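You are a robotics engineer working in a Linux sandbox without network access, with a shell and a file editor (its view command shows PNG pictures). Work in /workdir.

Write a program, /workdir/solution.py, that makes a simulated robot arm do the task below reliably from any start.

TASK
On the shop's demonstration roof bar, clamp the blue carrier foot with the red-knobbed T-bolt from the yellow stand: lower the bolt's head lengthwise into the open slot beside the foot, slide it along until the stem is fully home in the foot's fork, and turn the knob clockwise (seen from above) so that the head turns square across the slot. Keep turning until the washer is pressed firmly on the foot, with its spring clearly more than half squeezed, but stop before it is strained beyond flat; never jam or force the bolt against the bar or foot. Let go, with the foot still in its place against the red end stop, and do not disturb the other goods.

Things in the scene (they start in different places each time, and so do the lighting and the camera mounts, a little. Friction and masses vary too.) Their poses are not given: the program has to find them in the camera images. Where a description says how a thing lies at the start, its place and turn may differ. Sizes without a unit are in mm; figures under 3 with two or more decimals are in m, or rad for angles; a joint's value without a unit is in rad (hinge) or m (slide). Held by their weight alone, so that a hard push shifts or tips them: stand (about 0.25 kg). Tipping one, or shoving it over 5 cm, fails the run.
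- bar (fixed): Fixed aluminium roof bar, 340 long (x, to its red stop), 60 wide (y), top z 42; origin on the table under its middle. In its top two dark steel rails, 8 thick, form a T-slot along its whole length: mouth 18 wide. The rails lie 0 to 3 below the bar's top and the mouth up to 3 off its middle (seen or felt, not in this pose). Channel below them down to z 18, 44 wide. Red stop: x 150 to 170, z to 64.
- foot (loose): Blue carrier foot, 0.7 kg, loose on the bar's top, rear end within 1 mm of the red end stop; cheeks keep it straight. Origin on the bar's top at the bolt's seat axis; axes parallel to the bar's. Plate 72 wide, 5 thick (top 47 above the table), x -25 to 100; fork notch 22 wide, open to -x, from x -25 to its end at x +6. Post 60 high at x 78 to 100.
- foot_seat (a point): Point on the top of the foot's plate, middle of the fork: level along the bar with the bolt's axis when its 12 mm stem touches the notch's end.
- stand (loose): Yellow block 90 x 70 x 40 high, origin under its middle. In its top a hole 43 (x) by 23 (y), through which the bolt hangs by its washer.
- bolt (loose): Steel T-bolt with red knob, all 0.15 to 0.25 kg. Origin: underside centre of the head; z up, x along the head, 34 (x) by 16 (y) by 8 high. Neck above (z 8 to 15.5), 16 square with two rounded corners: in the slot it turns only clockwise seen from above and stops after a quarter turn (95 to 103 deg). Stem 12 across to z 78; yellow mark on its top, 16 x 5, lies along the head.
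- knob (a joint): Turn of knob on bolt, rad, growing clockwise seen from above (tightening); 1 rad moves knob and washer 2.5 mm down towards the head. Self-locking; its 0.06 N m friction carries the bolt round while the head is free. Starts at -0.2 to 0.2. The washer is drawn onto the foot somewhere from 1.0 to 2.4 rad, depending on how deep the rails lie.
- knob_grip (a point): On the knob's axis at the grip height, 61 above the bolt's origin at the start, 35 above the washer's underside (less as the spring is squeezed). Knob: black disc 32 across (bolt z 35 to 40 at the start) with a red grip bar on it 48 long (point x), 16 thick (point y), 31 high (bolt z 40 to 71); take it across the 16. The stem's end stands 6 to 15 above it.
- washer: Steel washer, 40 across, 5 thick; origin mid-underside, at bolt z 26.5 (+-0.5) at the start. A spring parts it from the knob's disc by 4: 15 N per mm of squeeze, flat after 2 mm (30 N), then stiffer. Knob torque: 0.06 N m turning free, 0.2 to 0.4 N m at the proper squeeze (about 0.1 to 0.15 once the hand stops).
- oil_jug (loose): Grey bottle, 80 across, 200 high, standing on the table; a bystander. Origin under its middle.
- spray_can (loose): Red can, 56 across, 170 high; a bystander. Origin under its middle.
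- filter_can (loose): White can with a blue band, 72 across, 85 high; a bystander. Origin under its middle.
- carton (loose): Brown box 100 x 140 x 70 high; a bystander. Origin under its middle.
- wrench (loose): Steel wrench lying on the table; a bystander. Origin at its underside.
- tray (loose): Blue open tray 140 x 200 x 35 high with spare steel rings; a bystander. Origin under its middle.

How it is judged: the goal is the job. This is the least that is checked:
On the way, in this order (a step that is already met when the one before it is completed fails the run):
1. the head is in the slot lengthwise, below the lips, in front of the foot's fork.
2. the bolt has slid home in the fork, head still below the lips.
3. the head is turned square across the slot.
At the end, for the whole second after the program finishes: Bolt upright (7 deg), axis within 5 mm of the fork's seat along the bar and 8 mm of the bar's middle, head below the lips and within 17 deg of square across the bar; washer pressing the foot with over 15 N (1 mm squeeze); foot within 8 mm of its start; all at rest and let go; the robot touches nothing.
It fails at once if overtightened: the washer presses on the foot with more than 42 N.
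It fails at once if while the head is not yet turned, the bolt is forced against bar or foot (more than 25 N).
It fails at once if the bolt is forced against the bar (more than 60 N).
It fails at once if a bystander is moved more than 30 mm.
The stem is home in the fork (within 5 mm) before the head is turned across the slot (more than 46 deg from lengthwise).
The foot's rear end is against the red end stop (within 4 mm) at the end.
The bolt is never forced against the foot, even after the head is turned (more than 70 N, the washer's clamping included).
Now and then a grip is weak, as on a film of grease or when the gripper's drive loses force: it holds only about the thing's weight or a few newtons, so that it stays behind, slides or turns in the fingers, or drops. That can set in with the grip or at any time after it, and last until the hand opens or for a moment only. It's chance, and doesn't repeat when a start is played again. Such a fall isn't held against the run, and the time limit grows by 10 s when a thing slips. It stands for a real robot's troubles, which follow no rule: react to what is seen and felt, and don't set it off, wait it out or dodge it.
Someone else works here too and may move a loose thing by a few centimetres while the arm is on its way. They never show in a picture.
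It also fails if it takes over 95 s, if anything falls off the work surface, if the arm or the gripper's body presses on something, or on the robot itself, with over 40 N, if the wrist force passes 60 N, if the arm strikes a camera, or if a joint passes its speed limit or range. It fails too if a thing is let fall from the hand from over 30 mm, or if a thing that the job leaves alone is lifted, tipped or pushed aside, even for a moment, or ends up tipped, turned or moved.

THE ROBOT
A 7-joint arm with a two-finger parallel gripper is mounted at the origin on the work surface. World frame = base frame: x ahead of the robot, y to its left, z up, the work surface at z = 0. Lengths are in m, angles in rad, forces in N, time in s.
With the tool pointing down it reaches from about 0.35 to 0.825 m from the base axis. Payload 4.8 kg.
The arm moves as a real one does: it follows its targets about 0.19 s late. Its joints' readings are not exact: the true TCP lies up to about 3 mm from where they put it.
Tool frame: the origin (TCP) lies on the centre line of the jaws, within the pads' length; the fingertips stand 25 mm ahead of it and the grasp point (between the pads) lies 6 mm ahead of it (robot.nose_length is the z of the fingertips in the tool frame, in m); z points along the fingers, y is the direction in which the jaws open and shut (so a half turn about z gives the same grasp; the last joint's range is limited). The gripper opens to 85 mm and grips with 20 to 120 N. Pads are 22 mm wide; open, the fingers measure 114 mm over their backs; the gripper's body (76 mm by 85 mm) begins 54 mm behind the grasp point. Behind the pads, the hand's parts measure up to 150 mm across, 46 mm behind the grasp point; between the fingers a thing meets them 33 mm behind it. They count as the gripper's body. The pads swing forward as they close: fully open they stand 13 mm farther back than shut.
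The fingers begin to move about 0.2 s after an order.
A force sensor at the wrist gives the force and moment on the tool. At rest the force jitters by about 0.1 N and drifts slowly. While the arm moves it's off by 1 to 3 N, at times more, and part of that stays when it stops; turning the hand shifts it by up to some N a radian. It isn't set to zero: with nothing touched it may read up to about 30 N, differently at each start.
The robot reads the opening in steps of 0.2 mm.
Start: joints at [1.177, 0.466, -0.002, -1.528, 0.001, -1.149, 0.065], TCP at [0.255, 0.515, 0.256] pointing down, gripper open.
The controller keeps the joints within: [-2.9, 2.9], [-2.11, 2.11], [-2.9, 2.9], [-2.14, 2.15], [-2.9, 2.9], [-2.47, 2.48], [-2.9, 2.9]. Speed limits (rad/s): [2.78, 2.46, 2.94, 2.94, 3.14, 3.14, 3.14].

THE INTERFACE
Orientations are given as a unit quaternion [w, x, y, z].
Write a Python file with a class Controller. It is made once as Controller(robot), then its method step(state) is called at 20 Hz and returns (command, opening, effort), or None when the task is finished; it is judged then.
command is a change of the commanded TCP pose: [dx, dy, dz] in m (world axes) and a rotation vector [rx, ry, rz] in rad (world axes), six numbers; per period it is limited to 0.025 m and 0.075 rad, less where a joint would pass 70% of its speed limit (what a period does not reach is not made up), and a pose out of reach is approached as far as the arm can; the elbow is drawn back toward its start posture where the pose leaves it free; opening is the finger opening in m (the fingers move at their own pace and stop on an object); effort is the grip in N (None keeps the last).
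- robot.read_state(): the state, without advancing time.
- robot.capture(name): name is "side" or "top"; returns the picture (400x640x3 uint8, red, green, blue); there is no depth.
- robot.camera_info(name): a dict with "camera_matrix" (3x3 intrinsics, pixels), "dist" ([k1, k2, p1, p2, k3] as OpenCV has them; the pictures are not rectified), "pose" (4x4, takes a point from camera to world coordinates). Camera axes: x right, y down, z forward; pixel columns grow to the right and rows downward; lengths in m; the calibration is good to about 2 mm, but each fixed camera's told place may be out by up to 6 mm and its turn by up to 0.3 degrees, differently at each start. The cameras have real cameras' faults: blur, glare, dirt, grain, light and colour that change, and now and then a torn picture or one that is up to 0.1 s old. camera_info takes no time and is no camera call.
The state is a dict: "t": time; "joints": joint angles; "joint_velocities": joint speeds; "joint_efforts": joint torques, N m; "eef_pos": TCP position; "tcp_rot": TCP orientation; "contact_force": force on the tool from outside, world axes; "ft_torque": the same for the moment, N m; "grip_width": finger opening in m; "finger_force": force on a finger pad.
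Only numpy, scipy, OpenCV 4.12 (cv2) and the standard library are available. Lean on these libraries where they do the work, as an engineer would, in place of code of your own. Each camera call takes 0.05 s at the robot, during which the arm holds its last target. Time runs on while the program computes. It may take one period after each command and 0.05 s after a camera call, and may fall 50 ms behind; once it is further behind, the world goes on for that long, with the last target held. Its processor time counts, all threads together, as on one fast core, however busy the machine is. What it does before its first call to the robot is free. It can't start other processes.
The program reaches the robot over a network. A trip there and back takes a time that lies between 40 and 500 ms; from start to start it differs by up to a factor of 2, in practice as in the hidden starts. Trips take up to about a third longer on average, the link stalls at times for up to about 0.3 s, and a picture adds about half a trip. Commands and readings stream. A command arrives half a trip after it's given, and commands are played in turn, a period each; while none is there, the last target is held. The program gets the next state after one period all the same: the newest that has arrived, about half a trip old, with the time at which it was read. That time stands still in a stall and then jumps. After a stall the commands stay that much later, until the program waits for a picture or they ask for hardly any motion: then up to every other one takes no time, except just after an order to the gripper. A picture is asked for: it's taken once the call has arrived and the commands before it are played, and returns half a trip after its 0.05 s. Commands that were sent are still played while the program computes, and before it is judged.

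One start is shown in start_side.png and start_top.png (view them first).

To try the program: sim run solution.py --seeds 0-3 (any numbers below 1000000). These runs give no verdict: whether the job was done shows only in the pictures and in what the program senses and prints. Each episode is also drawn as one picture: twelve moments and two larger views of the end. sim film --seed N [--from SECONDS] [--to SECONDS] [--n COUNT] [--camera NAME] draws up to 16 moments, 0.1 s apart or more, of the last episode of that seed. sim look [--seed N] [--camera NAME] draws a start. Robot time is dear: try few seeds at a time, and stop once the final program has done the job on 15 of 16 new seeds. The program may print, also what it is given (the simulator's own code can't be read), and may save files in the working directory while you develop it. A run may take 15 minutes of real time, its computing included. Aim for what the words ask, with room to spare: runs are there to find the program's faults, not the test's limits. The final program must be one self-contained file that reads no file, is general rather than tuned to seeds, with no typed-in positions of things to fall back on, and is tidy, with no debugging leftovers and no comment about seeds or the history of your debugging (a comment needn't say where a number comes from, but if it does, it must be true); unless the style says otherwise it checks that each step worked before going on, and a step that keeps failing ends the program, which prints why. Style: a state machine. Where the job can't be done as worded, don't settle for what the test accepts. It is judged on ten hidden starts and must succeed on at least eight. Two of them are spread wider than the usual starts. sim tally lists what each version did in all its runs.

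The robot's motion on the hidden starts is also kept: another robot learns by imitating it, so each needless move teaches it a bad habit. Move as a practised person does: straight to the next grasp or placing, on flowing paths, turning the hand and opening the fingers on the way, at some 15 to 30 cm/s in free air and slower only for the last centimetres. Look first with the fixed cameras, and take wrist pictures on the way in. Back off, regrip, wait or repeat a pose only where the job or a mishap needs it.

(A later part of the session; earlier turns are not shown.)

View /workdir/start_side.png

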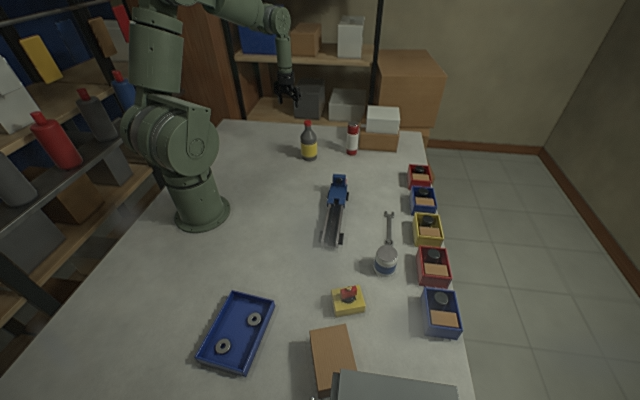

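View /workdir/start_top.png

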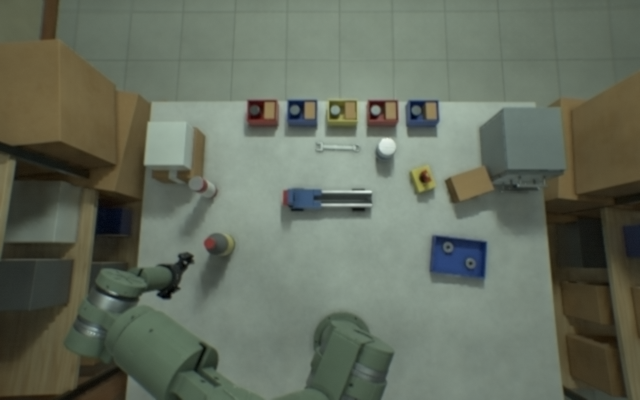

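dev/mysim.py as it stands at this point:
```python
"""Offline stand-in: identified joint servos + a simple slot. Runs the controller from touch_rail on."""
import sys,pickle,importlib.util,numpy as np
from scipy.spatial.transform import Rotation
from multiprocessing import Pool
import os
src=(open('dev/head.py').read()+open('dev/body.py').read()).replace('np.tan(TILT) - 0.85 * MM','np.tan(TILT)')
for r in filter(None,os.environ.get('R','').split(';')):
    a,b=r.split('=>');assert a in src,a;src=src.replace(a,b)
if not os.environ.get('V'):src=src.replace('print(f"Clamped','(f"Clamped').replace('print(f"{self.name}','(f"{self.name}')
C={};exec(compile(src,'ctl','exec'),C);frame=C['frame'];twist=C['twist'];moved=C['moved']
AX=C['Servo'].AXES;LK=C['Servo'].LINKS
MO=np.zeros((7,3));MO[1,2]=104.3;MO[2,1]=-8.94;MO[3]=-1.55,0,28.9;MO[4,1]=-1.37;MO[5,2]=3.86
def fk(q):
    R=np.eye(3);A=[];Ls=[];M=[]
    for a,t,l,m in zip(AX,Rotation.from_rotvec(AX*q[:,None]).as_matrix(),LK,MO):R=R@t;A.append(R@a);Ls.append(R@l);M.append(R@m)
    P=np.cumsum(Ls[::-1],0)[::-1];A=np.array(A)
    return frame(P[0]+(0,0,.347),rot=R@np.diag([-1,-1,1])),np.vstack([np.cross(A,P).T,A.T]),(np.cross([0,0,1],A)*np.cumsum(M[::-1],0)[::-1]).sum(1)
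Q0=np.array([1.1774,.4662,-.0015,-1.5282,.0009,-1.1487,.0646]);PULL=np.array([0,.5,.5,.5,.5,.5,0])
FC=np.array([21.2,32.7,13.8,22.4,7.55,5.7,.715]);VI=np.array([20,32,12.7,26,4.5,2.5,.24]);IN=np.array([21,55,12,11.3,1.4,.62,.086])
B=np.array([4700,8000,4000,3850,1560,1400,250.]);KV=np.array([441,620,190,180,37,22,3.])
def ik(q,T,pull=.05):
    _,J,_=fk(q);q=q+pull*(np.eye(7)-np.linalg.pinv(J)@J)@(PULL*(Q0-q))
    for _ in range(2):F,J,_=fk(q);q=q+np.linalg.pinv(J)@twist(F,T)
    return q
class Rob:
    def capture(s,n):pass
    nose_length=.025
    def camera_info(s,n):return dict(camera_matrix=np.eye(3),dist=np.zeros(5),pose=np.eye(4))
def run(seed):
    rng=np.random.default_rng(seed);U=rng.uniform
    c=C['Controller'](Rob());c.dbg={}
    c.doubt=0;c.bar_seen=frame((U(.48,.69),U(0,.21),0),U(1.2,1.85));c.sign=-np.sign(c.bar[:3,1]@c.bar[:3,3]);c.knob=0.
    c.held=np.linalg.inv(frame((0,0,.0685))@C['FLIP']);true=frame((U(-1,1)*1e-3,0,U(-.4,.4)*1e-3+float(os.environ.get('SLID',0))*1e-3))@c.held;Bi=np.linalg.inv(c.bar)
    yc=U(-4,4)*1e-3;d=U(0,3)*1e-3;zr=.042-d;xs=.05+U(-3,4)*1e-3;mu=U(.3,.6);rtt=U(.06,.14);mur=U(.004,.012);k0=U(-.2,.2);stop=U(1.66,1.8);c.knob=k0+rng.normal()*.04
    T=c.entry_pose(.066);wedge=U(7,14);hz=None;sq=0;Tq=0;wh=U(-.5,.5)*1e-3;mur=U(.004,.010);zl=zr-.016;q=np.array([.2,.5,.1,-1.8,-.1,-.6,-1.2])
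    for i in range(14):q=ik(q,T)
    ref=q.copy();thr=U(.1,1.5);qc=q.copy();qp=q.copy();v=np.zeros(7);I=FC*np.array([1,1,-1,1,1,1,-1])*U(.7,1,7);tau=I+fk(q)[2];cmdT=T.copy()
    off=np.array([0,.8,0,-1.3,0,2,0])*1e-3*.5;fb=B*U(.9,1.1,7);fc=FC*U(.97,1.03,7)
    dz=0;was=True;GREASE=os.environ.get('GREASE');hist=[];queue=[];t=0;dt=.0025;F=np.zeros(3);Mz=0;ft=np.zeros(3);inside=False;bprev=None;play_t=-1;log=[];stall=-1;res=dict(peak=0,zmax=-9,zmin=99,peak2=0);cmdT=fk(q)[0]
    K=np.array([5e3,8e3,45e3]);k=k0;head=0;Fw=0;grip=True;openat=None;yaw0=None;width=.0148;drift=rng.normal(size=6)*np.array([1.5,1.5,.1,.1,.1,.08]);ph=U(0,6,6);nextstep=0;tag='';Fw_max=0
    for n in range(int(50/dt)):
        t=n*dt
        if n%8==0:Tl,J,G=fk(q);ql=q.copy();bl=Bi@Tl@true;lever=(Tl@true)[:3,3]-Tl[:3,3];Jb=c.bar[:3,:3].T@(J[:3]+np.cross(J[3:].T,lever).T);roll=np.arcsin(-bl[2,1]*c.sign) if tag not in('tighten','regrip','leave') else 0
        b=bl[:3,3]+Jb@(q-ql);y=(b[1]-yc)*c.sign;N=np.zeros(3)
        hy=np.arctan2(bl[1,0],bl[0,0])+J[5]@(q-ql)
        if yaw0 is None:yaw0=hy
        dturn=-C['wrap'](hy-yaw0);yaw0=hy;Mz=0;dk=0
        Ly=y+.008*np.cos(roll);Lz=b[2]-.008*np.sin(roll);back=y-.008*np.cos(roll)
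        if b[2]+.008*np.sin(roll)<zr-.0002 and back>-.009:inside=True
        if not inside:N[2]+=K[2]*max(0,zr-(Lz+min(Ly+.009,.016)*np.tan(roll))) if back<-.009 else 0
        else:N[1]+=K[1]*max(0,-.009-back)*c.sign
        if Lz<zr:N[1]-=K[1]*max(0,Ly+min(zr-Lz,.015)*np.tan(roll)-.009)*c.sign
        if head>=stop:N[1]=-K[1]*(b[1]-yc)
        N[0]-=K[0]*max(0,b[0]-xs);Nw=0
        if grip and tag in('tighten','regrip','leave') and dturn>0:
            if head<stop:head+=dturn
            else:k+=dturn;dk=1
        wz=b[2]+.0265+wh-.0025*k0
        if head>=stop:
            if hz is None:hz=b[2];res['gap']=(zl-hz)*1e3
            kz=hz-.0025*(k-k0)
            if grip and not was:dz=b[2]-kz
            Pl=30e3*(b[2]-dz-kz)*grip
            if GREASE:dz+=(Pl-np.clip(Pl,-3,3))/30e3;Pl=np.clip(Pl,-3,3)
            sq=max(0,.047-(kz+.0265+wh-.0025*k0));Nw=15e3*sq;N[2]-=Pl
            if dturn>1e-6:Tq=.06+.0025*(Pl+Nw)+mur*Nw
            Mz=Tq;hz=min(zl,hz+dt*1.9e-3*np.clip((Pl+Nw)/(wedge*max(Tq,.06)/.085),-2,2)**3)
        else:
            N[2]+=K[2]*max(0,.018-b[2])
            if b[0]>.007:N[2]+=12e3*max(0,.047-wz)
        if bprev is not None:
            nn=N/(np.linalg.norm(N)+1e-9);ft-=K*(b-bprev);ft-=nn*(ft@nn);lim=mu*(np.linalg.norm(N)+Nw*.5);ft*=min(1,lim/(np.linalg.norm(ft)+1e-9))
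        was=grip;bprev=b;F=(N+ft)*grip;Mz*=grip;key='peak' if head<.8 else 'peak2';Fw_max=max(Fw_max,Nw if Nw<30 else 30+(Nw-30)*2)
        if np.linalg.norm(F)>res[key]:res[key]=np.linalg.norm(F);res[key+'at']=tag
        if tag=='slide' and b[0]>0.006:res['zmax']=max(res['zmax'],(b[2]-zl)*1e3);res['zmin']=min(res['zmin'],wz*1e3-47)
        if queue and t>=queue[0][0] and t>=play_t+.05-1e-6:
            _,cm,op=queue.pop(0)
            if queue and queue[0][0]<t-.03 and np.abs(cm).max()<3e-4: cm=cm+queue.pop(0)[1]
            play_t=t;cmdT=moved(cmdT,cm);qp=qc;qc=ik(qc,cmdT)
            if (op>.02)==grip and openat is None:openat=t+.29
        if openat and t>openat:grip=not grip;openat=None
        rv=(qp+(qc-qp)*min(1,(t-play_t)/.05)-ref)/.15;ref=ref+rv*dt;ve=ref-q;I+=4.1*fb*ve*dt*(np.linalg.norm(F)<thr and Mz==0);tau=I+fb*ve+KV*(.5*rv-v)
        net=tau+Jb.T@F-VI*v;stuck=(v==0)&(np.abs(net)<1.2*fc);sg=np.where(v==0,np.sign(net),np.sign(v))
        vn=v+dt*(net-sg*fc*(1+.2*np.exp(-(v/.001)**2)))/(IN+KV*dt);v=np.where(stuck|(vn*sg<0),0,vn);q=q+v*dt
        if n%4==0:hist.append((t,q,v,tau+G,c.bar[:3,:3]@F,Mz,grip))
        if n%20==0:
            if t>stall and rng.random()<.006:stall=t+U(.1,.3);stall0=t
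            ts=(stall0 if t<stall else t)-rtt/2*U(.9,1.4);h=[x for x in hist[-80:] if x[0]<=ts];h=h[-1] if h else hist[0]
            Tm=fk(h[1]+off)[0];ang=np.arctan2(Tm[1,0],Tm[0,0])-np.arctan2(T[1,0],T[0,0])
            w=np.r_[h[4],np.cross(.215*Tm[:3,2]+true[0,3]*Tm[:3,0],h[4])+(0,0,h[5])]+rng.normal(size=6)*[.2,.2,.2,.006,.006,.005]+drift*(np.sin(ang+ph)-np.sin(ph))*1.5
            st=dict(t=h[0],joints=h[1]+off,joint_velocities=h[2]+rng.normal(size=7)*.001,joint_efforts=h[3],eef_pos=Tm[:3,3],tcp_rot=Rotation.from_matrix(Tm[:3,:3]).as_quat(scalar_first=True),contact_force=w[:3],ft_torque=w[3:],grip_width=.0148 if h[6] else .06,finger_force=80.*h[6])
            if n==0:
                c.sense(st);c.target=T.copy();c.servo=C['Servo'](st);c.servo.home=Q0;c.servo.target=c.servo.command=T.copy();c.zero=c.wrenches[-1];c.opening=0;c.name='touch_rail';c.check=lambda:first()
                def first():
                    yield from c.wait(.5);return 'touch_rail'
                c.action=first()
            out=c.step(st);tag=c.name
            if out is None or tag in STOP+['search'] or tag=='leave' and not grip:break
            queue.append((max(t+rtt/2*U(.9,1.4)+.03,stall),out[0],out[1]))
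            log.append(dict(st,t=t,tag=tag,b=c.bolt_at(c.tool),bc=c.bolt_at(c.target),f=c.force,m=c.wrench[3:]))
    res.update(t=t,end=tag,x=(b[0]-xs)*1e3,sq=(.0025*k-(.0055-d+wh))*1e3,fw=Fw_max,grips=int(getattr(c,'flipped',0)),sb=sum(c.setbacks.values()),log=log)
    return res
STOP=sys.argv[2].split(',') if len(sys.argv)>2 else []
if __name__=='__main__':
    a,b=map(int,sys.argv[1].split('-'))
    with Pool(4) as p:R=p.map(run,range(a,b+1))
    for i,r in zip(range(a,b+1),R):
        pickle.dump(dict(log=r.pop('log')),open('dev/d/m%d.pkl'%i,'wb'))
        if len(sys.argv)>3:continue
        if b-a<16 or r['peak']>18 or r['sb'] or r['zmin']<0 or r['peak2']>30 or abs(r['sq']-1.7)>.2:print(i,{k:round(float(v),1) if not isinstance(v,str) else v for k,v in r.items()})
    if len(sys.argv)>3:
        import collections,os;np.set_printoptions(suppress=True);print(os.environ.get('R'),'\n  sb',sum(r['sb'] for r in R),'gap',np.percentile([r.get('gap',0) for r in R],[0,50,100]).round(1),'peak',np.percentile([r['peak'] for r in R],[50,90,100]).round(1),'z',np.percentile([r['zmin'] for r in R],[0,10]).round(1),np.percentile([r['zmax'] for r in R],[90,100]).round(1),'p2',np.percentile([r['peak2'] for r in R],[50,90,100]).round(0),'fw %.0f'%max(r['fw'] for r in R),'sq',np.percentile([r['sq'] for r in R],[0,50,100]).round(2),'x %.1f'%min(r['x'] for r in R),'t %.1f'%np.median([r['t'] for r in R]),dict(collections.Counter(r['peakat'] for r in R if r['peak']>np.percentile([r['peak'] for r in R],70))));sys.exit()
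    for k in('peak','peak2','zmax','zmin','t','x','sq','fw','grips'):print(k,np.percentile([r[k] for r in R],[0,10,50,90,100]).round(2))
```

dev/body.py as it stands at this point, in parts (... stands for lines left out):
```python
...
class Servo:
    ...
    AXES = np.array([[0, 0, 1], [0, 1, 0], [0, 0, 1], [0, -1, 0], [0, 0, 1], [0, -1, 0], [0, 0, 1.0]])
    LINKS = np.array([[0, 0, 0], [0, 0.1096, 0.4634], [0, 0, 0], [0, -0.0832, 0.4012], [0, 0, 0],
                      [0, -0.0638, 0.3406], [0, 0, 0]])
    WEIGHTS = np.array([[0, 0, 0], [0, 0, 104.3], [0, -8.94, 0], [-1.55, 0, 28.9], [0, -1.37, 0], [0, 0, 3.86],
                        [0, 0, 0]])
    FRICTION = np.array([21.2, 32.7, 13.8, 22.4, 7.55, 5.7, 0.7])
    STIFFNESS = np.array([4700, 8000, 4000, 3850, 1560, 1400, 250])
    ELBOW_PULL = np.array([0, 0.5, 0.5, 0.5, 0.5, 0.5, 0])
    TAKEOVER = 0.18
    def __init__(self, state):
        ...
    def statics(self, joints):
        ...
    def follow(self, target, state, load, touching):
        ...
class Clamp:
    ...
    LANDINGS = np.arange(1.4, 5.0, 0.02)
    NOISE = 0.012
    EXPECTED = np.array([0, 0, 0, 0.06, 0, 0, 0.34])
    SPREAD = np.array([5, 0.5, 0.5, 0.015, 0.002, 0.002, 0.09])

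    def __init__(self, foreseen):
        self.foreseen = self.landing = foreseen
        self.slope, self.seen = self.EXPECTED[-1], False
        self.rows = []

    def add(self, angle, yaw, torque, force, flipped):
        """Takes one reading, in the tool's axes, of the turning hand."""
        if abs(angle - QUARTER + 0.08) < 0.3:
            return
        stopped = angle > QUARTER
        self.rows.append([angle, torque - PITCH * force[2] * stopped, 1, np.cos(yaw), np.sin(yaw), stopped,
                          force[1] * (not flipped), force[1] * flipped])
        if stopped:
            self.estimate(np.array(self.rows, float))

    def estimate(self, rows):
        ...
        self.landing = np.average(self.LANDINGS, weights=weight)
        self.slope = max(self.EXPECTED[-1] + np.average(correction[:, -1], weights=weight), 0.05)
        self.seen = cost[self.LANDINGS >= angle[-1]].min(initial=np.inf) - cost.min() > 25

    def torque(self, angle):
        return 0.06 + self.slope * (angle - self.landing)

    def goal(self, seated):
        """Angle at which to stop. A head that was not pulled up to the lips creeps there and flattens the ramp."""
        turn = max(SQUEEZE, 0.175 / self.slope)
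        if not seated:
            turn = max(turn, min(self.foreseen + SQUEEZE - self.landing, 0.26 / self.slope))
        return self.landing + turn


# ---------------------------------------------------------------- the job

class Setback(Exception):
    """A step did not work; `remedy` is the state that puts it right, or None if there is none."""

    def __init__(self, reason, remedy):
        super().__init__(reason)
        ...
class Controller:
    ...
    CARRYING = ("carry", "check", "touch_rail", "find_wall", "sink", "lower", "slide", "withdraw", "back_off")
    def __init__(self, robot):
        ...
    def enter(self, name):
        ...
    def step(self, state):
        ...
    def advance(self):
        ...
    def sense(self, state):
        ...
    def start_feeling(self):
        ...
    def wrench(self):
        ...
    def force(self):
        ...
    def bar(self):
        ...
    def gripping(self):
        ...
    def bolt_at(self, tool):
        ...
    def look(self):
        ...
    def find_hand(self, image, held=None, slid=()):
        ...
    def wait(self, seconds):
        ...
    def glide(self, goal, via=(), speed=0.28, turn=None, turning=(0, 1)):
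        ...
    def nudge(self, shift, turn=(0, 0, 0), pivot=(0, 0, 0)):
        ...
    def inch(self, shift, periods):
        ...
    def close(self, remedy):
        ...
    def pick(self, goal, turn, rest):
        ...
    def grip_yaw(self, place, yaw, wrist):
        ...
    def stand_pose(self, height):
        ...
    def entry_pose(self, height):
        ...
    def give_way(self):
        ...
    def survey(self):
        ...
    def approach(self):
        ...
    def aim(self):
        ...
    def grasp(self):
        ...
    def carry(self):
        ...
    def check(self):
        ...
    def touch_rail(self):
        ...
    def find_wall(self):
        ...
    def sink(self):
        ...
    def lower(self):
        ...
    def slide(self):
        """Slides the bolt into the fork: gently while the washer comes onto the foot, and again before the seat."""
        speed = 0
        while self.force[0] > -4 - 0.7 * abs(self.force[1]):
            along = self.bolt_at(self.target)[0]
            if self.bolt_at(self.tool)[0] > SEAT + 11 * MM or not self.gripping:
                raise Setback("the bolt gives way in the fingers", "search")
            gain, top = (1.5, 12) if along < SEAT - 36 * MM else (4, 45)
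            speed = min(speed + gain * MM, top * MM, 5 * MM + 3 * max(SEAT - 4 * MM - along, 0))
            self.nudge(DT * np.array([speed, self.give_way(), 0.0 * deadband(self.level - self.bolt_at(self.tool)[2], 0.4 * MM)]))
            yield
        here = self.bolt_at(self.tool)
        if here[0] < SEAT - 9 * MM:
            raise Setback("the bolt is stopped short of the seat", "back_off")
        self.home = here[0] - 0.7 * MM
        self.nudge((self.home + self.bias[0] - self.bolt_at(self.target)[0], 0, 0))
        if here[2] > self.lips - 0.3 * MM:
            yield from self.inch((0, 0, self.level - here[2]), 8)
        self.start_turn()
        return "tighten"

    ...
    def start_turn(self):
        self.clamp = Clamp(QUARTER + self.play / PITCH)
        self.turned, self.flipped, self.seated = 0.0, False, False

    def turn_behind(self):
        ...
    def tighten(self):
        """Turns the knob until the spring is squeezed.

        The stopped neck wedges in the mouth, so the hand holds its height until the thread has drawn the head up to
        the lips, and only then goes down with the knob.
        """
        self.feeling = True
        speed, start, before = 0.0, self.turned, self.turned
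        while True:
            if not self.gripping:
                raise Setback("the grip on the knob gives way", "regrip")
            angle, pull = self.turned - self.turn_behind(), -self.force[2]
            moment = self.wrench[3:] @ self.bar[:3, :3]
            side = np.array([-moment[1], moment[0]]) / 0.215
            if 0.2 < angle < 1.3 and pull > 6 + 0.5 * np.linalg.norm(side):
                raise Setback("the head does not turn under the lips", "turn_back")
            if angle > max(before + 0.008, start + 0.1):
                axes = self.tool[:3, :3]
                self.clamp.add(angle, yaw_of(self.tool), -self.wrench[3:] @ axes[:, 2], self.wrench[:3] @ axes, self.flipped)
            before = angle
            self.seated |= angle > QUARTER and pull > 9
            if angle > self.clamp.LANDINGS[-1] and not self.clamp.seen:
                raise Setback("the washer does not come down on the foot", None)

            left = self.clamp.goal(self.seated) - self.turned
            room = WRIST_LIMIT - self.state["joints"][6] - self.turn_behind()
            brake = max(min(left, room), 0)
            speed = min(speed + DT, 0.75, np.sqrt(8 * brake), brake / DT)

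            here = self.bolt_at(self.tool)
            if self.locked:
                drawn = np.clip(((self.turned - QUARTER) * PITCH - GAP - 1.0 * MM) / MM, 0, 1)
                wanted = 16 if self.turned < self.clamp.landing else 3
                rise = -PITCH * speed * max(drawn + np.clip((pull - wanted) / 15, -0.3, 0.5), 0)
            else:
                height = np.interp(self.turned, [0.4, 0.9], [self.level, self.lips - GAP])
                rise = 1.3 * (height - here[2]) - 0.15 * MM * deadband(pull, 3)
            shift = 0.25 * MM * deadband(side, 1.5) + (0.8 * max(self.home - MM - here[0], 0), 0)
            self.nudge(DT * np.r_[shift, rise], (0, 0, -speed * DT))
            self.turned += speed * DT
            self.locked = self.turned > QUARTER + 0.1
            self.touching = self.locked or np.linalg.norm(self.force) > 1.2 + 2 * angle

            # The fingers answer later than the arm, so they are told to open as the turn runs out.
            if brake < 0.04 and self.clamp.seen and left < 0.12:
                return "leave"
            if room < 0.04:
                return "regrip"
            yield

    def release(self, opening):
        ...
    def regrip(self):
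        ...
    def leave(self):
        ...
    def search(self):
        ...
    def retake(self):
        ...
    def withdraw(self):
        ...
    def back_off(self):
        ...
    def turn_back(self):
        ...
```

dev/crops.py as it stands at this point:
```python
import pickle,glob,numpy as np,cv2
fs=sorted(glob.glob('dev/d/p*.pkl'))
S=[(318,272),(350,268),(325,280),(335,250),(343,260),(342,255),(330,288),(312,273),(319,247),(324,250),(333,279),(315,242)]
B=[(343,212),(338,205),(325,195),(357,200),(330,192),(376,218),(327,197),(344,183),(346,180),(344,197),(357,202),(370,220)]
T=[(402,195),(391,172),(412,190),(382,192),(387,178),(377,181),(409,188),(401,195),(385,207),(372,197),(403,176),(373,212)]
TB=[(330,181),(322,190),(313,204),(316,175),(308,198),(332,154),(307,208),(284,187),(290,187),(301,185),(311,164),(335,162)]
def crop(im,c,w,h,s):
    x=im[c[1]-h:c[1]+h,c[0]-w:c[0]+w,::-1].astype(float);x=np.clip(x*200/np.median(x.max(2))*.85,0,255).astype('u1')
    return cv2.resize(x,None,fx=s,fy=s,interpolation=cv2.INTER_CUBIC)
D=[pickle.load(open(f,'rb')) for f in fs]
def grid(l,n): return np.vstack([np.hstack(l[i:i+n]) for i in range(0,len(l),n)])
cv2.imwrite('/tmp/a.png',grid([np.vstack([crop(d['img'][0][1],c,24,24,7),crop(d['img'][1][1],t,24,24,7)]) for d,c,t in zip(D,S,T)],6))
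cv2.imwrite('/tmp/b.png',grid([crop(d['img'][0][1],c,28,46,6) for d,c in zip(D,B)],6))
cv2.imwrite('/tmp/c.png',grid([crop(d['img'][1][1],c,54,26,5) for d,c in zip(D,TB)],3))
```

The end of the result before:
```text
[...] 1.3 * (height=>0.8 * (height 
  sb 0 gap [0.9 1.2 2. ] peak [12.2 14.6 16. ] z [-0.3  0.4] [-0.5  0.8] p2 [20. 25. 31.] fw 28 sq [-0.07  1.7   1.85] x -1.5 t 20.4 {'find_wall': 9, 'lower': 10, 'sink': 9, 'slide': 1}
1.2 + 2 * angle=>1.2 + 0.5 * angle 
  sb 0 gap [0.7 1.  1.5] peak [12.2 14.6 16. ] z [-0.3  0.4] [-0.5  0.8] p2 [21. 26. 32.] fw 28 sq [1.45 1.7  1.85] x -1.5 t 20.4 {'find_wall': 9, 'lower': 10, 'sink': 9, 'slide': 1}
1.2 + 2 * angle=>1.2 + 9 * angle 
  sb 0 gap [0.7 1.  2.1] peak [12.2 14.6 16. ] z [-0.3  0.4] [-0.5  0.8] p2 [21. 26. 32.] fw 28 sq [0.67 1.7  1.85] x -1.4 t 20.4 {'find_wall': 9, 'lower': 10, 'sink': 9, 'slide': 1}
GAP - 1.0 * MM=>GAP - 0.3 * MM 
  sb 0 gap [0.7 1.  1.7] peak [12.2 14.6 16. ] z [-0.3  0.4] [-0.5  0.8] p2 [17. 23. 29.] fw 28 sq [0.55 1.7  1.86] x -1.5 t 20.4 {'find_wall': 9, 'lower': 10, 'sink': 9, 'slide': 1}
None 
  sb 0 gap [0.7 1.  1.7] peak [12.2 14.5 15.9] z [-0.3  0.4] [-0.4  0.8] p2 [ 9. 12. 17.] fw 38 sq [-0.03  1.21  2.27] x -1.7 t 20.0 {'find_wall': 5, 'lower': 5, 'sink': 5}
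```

```bash
cd /workdir; export OMP_NUM_THREADS=1; python3 - <<'E'
import pickle,glob,numpy as np
from scipy.spatial.transform import Rotation as R
np.set_printoptions(precision=2,suppress=True,linewidth=220)
F=sorted(glob.glob('dev/d/r*.pkl'))[-8:]
land={0:20.45,8:20.6,5:19.95,4:20.85}
for fn,sd in zip(F,[8,4,0,5,0,8,5,4]):
    L=[l for l in pickle.load(open(fn,'rb'))['log'] if l['tag'] in('tighten','leave') and l['grip_width']<.016];g=lambda k:np.array([l[k] for l in L])
    M=R.from_quat(g('tcp_rot'),scalar_first=True).as_matrix();a=-np.unwrap(np.arctan2(M[:,1,0],M[:,0,0]));a-=a[0];n=np.argmax(a>min(a.max()-.05,3.6));A=np.arange(1.8,a[n],.15)
    I=lambda v:np.interp(A,a[:n+1],v[:n+1]);P=-I(g('f')[:,2]);z=I(g('b')[:,2])*1e3-P/28
    print('seed',sd,'a',A);print('  P',P.round());print('  W',(15*(land[sd]-.27-z).clip(0)).round());print('  bolt z',z+2.5*(A-1.75))
E
```

```text
seed 8 a [1.8  1.95 2.1  2.25 2.4  2.55 2.7  2.85]
  P [ 3.  5.  8. 10.  9.  7.  4. -7.]
  W [0. 0. 0. 0. 0. 0. 2. 3.]
  bolt z [21.66 21.75 21.86 21.98 22.16 22.35 22.58 22.91]
seed 4 a [1.8  1.95 2.1  2.25 2.4  2.55 2.7  2.85 3.  ]
  P [ 2.  4.  6.  8.  8.  9.  7.  6. -4.]
  W [0. 0. 0. 0. 0. 1. 3. 5. 6.]
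  bolt z [21.91 22.04 22.17 22.31 22.44 22.51 22.74 22.99 23.29]
seed 0 a [1.8  1.95 2.1  2.25 2.4  2.55 2.7  2.85 3.   3.15]
  P [1. 4. 6. 8. 8. 9. 8. 7. 6. 1.]
  W [0. 0. 0. 0. 0. 0. 0. 0. 0. 0.]
  bolt z [21.62 21.75 21.95 22.17 22.41 22.64 22.89 23.13 23.39 23.77]
seed 5 a [1.8  1.95 2.1  2.25 2.4  2.55 2.7  2.85 3.   3.15 3.3  3.45 3.6 ]
  P [-0. -1.  1.  3.  5.  6.  7.  8.  6.  8.  8.  7. -2.]
  W [0. 0. 0. 0. 0. 0. 0. 0. 0. 0. 2. 4. 5.]
  bolt z [20.67 21.03 21.33 21.57 21.81 22.09 22.35 22.63 22.96 23.18 23.43 23.69 23.96]
seed 0 a [1.8  1.95 2.1  2.25 2.4  2.55 2.7  2.85 3.   3.15 3.3  3.45 3.6 ]
  P [ 1.  4.  6.  8.  9. 10. 11. 12. 19. 24. 28. 28. 25.]
  W [0. 0. 0. 0. 0. 0. 0. 0. 0. 0. 0. 0. 0.]
  bolt z [23.52 23.62 23.83 24.05 24.37 24.7  25.03 25.38 25.2  25.09 24.97 24.96 25.04]
seed 8 a [1.8  1.95 2.1  2.25 2.4  2.55 2.7  2.85 3.   3.15 3.3  3.45 3.6 ]
  P [ 3.  5.  8. 10. 11. 14. 19. 23. 26. 23. 18. 13.  8.]
  W [ 0.  0.  0.  0.  0.  0.  0.  0.  0.  1.  4.  8. 11.]
  bolt z [23.32 23.4  23.52 23.66 23.84 23.94 23.86 23.76 23.7  23.75 23.91 24.07 24.21]
seed 5 a [1.8  1.95 2.1  2.25 2.4  2.55 2.7  2.85 3.   3.15 3.3  3.45 3.6 ]
  P [ 1.  4.  6.  9. 14. 19. 23. 25. 23. 19. 17. 13. 12.]
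  W [ 0.  0.  0.  0.  0.  0.  0.  0.  0.  0.  3.  6. 11.]
  bolt z [23.3  23.33 23.43 23.51 23.44 23.29 23.18 23.15 23.19 23.29 23.38 23.52 23.58]
seed 4 a [1.8  1.95 2.1  2.25 2.4  2.55 2.7  2.85 3.   3.15 3.3  3.45 3.6 ]
  P [ 2.  5.  7.  8. 10. 12. 14. 15. 16. 17. 19. 17. 14.]
  W [0. 0. 0. 0. 0. 0. 0. 0. 0. 0. 0. 0. 2.]
  bolt z [24.02 24.06 24.13 24.24 24.34 24.47 24.58 24.75 24.88 25.01 25.   25.02 25.1 ]
```

```bash
cd /workdir; export OMP_NUM_THREADS=1; python3 - <<'E'
s=open('dev/mysim.py').read()
s=s.replace("wedge=U(7,14)","wedge=U(11,28)").replace(",-2,2)**3)",",-9,9))").replace("Pl=30e3*","Pl=60e3*").replace("/30e3","/60e3")
open('dev/mysim.py','w').write(s)
s=open('dev/body.py').read()
a=s.index("    def goal(self, seated)");b=s.index("# ---------------------------------------------------------------- the job")
s=s[:a]+'''    def delay(self):
        """Turn that goes into drawing the head up to the lips after the washer has landed."""
        angle, slack, pull = np.array(self.lifts).T
        if pull.max() < 5:
            return max(self.foreseen - self.landing, 0)
        return max(np.interp(self.landing, angle, slack) - 0.2 * MM, 0) / PITCH

    def goal(self):
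        """Angle at which the spring is properly squeezed."""
        if not self.seen:
            return self.landing + SQUEEZE
        return self.landing + np.clip(SQUEEZE + self.delay(), 0.15 / self.slope, 0.39 / self.slope)


'''+s[b:]
s=s.replace("        self.rows = []\n","        self.rows, self.lifts = [], []\n")
s=s.replace('''torque, force, flipped):
        """Takes one reading, in the tool's axes, of the turning hand."""
''','''torque, force, flipped, slack):
        """Takes one reading, in the tool's axes, of the turning hand; `slack` is what parts head and lips."""
        self.lifts.append([angle, slack, force[2] * (angle > QUARTER)])
''')
s=s.replace("""                self.clamp.add(angle, yaw_of(self.tool), -self.wrench[3:] @ axes[:, 2], self.wrench[:3] @ axes, self.flipped)
""","""                slack = self.lips - here[2] + pull / 70e3 - PITCH * max(angle - QUARTER, 0)
                force, torque = self.wrench[:3] @ axes, -self.wrench[3:] @ axes[:, 2]
                self.clamp.add(angle, yaw_of(self.tool), torque, force, self.flipped, slack)
""")
s=s.replace("            self.seated |= angle > QUARTER and pull > 9\n","").replace("self.clamp.goal(self.seated)","self.clamp.goal()")
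s=s.replace("self.turned, self.flipped, self.seated = 0.0, False, False","self.turned, self.flipped = 0.0, False")
s=s.replace("            here = self.bolt_at(self.tool)\n            if self.locked:","            if self.locked:")
s=s.replace("angle, pull = self.turned - self.turn_behind(), -self.force[2]","angle, here, pull = self.turned - self.turn_behind(), self.bolt_at(self.tool), -self.force[2]")
s=s.replace("speed = min(speed + DT, 0.75, np.sqrt","top = 0.25 if self.clamp.seen and self.clamp.delay() > 0.25 else 0.75\n            speed = min(speed + DT, top, np.sqrt")
s=s.replace("1.2 + 2 * angle","1.2 + angle").replace("0.0 * deadband","0.6 * deadband")
open('dev/body.py','w').write(s)
E
for r in ''  'GAP - 1.0 * MM=>GAP - 0.3 * MM' 'GAP - 1.0 * MM=>GAP - 1.6 * MM'; do R="$r" python3 dev/mysim.py 0-95 none q; done; GREASE=1 python3 dev/mysim.py 0-47 none q;  SLID=2 python3 dev/mysim.py 0-47 none q; SLID=-2 python3 dev/mysim.py 0-47 none q
```

```text
 
  sb 0 gap [0.8 1.  1.5] peak [12.2 14.7 16. ] z [-0.1  0.5] [-0.3  1.1] p2 [24. 36. 42.] fw 28 sq [1.45 1.69 1.85] x -1.9 t 20.4 {'find_wall': 9, 'lower': 10, 'sink': 9, 'slide': 1}
GAP - 1.0 * MM=>GAP - 0.3 * MM 
  sb 0 gap [0.8 1.  1.5] peak [12.2 14.7 16. ] z [-0.1  0.5] [-0.3  1.1] p2 [20. 32. 40.] fw 28 sq [1.45 1.7  1.86] x -1.8 t 20.4 {'find_wall': 9, 'lower': 10, 'sink': 9, 'slide': 1}
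GAP - 1.0 * MM=>GAP - 1.6 * MM 
  sb 0 gap [0.8 1.  1.5] peak [12.2 14.7 16. ] z [-0.1  0.5] [-0.3  1.1] p2 [29. 38. 46.] fw 28 sq [1.45 1.7  1.85] x -2.0 t 20.4 {'find_wall': 9, 'lower': 10, 'sink': 9, 'slide': 1}
None 
  sb 0 gap [0.8 1.  1.5] peak [12.2 14.5 15.9] z [-0.1  0.5] [-0.3  1.1] p2 [ 9. 11. 14.] fw 30 sq [0.49 1.57 2.01] x -1.1 t 20.2 {'find_wall': 5, 'lower': 5, 'sink': 5}
None 
  sb 0 gap [0.9 1.1 1.4] peak [13.  18.7 23.3] z [-1.2 -0.7] [-0.9  1.7] p2 [26. 31. 43.] fw 28 sq [1.6  1.71 1.84] x -1.3 t 19.7 {'lower': 3, 'find_wall': 7, 'sink': 3, 'touch_rail': 2}
None 
  sb 1 gap [0.3 1.  1.8] peak [12.1 14.9 16.5] z [0.5 1. ] [0.5 1.4] p2 [24. 28. 40.] fw 26 sq [1.58 1.69 1.76] x -2.5 t 21.3 {'lower': 7, 'find_wall': 3, 'sink': 5}
```

```bash
cd /workdir; export OMP_NUM_THREADS=1; sed -i 's/GAP - 1.0 \* MM/GAP - 0.5 * MM/' dev/body.py; cat dev/head.py dev/body.py > solution.py; cat > dev/t21.py <<'E'
import pickle,glob,sys,time,numpy as np
sys.path.insert(0,'.');from solution import *
np.set_printoptions(precision=1,suppress=True,linewidth=200)
for fn in sorted(glob.glob('dev/d/p*.pkl')):
    d=pickle.load(open(fn,'rb'))
    if fn.endswith(sorted(glob.glob('dev/d/p*.pkl'))[0]):print(d.keys() if isinstance(d,dict) else type(d))
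for fn in sorted(glob.glob('dev/d/r*.pkl'))[-8:]:
    d=pickle.load(open(fn,'rb'));S=Camera(d['info']['side'],.5);T=Camera(d['info']['top'],1.1);P=d['pics']
    im=[P[0][1],P[1][1]];pl=[Plan(S,im[0]),Plan(T,im[1])];st=find_stand(pl,im[0]);bar=find_bar(pl,im)
    red=lambda p,x:round(p.mean("red", x[None,:3], patch((-14,0,14),(0,),72))[0],2)
    print(fn[-10:],'misfit %.2f'%st.misfit,'red',[red(Plan(S,p[1]),st.x) for p in P if p[0]=='side'],'stand later',[find_stand([Plan(S,p[1])],p[1],st.x) is not None for p in P[2:]])
    print('   slot',[(p[3],None if (x:=find_in_slot(Plan(S,p[1]),p[1],bar,-st.x[5])) is None else x*1e3) for p in P if p[0]=='side'])
    p=P[3];tool=tool_frame(p[2]);o=[]
    for lie in(0,6,14,22):
        held=frame((0,0,HOLD-lie*MM))@FLIP@frame(yaw=-st.x[5]);t=time.process_time()
        fs=[Fit(S,p[1],hand_model(S,tool,p[2]['grip_width'],held),[*d['dbg']['shift'][0][:2],g*MM],[MM]*3,backdrop=im[0]) for g in(0,10,20)]
        o.append(' '.join('%.1f/%.2f'%(f.x[2]*1e3-lie,f.misfit) for f in fs))
    print('   hand',' | '.join(o),'%.2fs'%(time.process_time()-t))
E
python3 dev/t21.py
```

```text
dict_keys(['info', 'img', 'log'])
712090.pkl misfit 0.37 red [np.float32(0.5), np.float32(0.46), np.float32(0.06), np.float32(0.06)] stand later [True, False, False]
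   slot [('survey', None), ('aim', None), ('check', array([11.8,  1.9])), ('leave', array([57.9, -1.9]))]
   hand 1.4/0.38 1.4/0.38 5.5/0.38 | 1.5/0.38 1.4/0.38 1.3/0.38 | -8.6/0.38 1.4/0.38 1.4/0.38 | -23.8/0.38 0.4/0.38 1.4/0.38 0.75s
249313.pkl misfit 0.42 red [np.float32(0.6), np.float32(0.6), np.float32(0.12), np.float32(0.12)] stand later [True, False, False]
   slot [('survey', None), ('aim', None), ('check', array([3.1, 5.9])), ('leave', array([51.6,  2.1]))]
   hand 1.0/0.46 1.0/0.47 21.1/0.47 | 0.9/0.47 1.0/0.47 7.4/0.48 | -17.4/0.47 0.9/0.47 1.0/0.46 | -17.9/0.47 -16.5/0.47 1.0/0.47 0.83s
720438.pkl misfit 0.39 red [np.float32(0.6), np.float32(0.55), np.float32(0.06), np.float32(0.06)] stand later [True, False, False]
   slot [('survey', None), ('aim', None), ('check', None), ('leave', array([51.8,  5.8]))]
   hand 0.7/0.44 0.7/0.44 8.5/0.45 | 0.4/0.44 0.8/0.44 2.7/0.44 | -15.4/0.46 0.7/0.44 0.8/0.44 | -19.0/0.46 -14.8/0.46 0.8/0.44 0.75s
206309.pkl misfit 0.37 red [np.float32(0.6), np.float32(0.6), np.float32(0.04), np.float32(0.04)] stand later [True, False, False]
   slot [('survey', None), ('aim', None), ('check', array([23.6, -4.4])), ('leave', array([46.9, -2.4]))]
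   hand -2.4/0.42 -1.6/0.42 11.2/0.44 | -3.3/0.42 -2.1/0.42 -1.1/0.42 | -7.7/0.42 -2.5/0.42 -2.0/0.42 | -23.9/0.42 -6.5/0.42 -2.5/0.42 0.60s
817805.pkl misfit 0.39 red [np.float32(0.6), np.float32(0.55), np.float32(0.06), np.float32(0.06)] stand later [True, False, False]
   slot [('survey', None), ('aim', None), ('check', None), ('leave', array([51.7,  4.6]))]
   hand 0.9/0.44 1.1/0.44 7.8/0.44 | 0.4/0.44 1.0/0.44 4.1/0.44 | -15.3/0.46 0.9/0.44 1.2/0.44 | -18.8/0.45 -13.8/0.46 0.9/0.44 0.78s
596372.pkl misfit 0.37 red [np.float32(0.5), np.float32(0.47), np.float32(0.06), np.float32(0.06)] stand later [True, False, False]
   slot [('survey', None), ('aim', None), ('check', array([11.9,  1.8])), ('leave', array([35.5, -2.1]))]
   hand 1.3/0.37 1.2/0.37 5.4/0.38 | 1.2/0.37 1.2/0.37 1.4/0.37 | -7.0/0.38 1.3/0.37 1.3/0.37 | -23.6/0.38 -0.4/0.38 1.3/0.37 0.68s
292882.pkl misfit 0.37 red [np.float32(0.6), np.float32(0.6), np.float32(0.04), np.float32(0.04)] stand later [True, False, False]
   slot [('survey', None), ('aim', None), ('check', None), ('leave', array([45.5, -1.1]))]
   hand -1.7/0.42 -0.1/0.42 7.2/0.43 | -1.8/0.42 -1.0/0.42 1.0/0.42 | -6.5/0.42 -1.9/0.42 -0.8/0.42 | -23.9/0.42 -4.1/0.42 -1.7/0.42 0.70s
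404224.pkl misfit 0.42 red [np.float32(0.6), np.float32(0.6), np.float32(0.11), np.float32(0.11)] stand later [True, False, False]
   slot [('survey', None), ('aim', None), ('check', array([4. , 6.9])), ('leave', array([45.8, -2.1]))]
   hand 1.5/0.48 2.7/0.48 14.5/0.49 | 0.9/0.48 1.5/0.48 3.8/0.48 | -16.4/0.48 1.6/0.48 2.1/0.48 | -16.9/0.48 -13.5/0.49 1.5/0.48 0.57s
```

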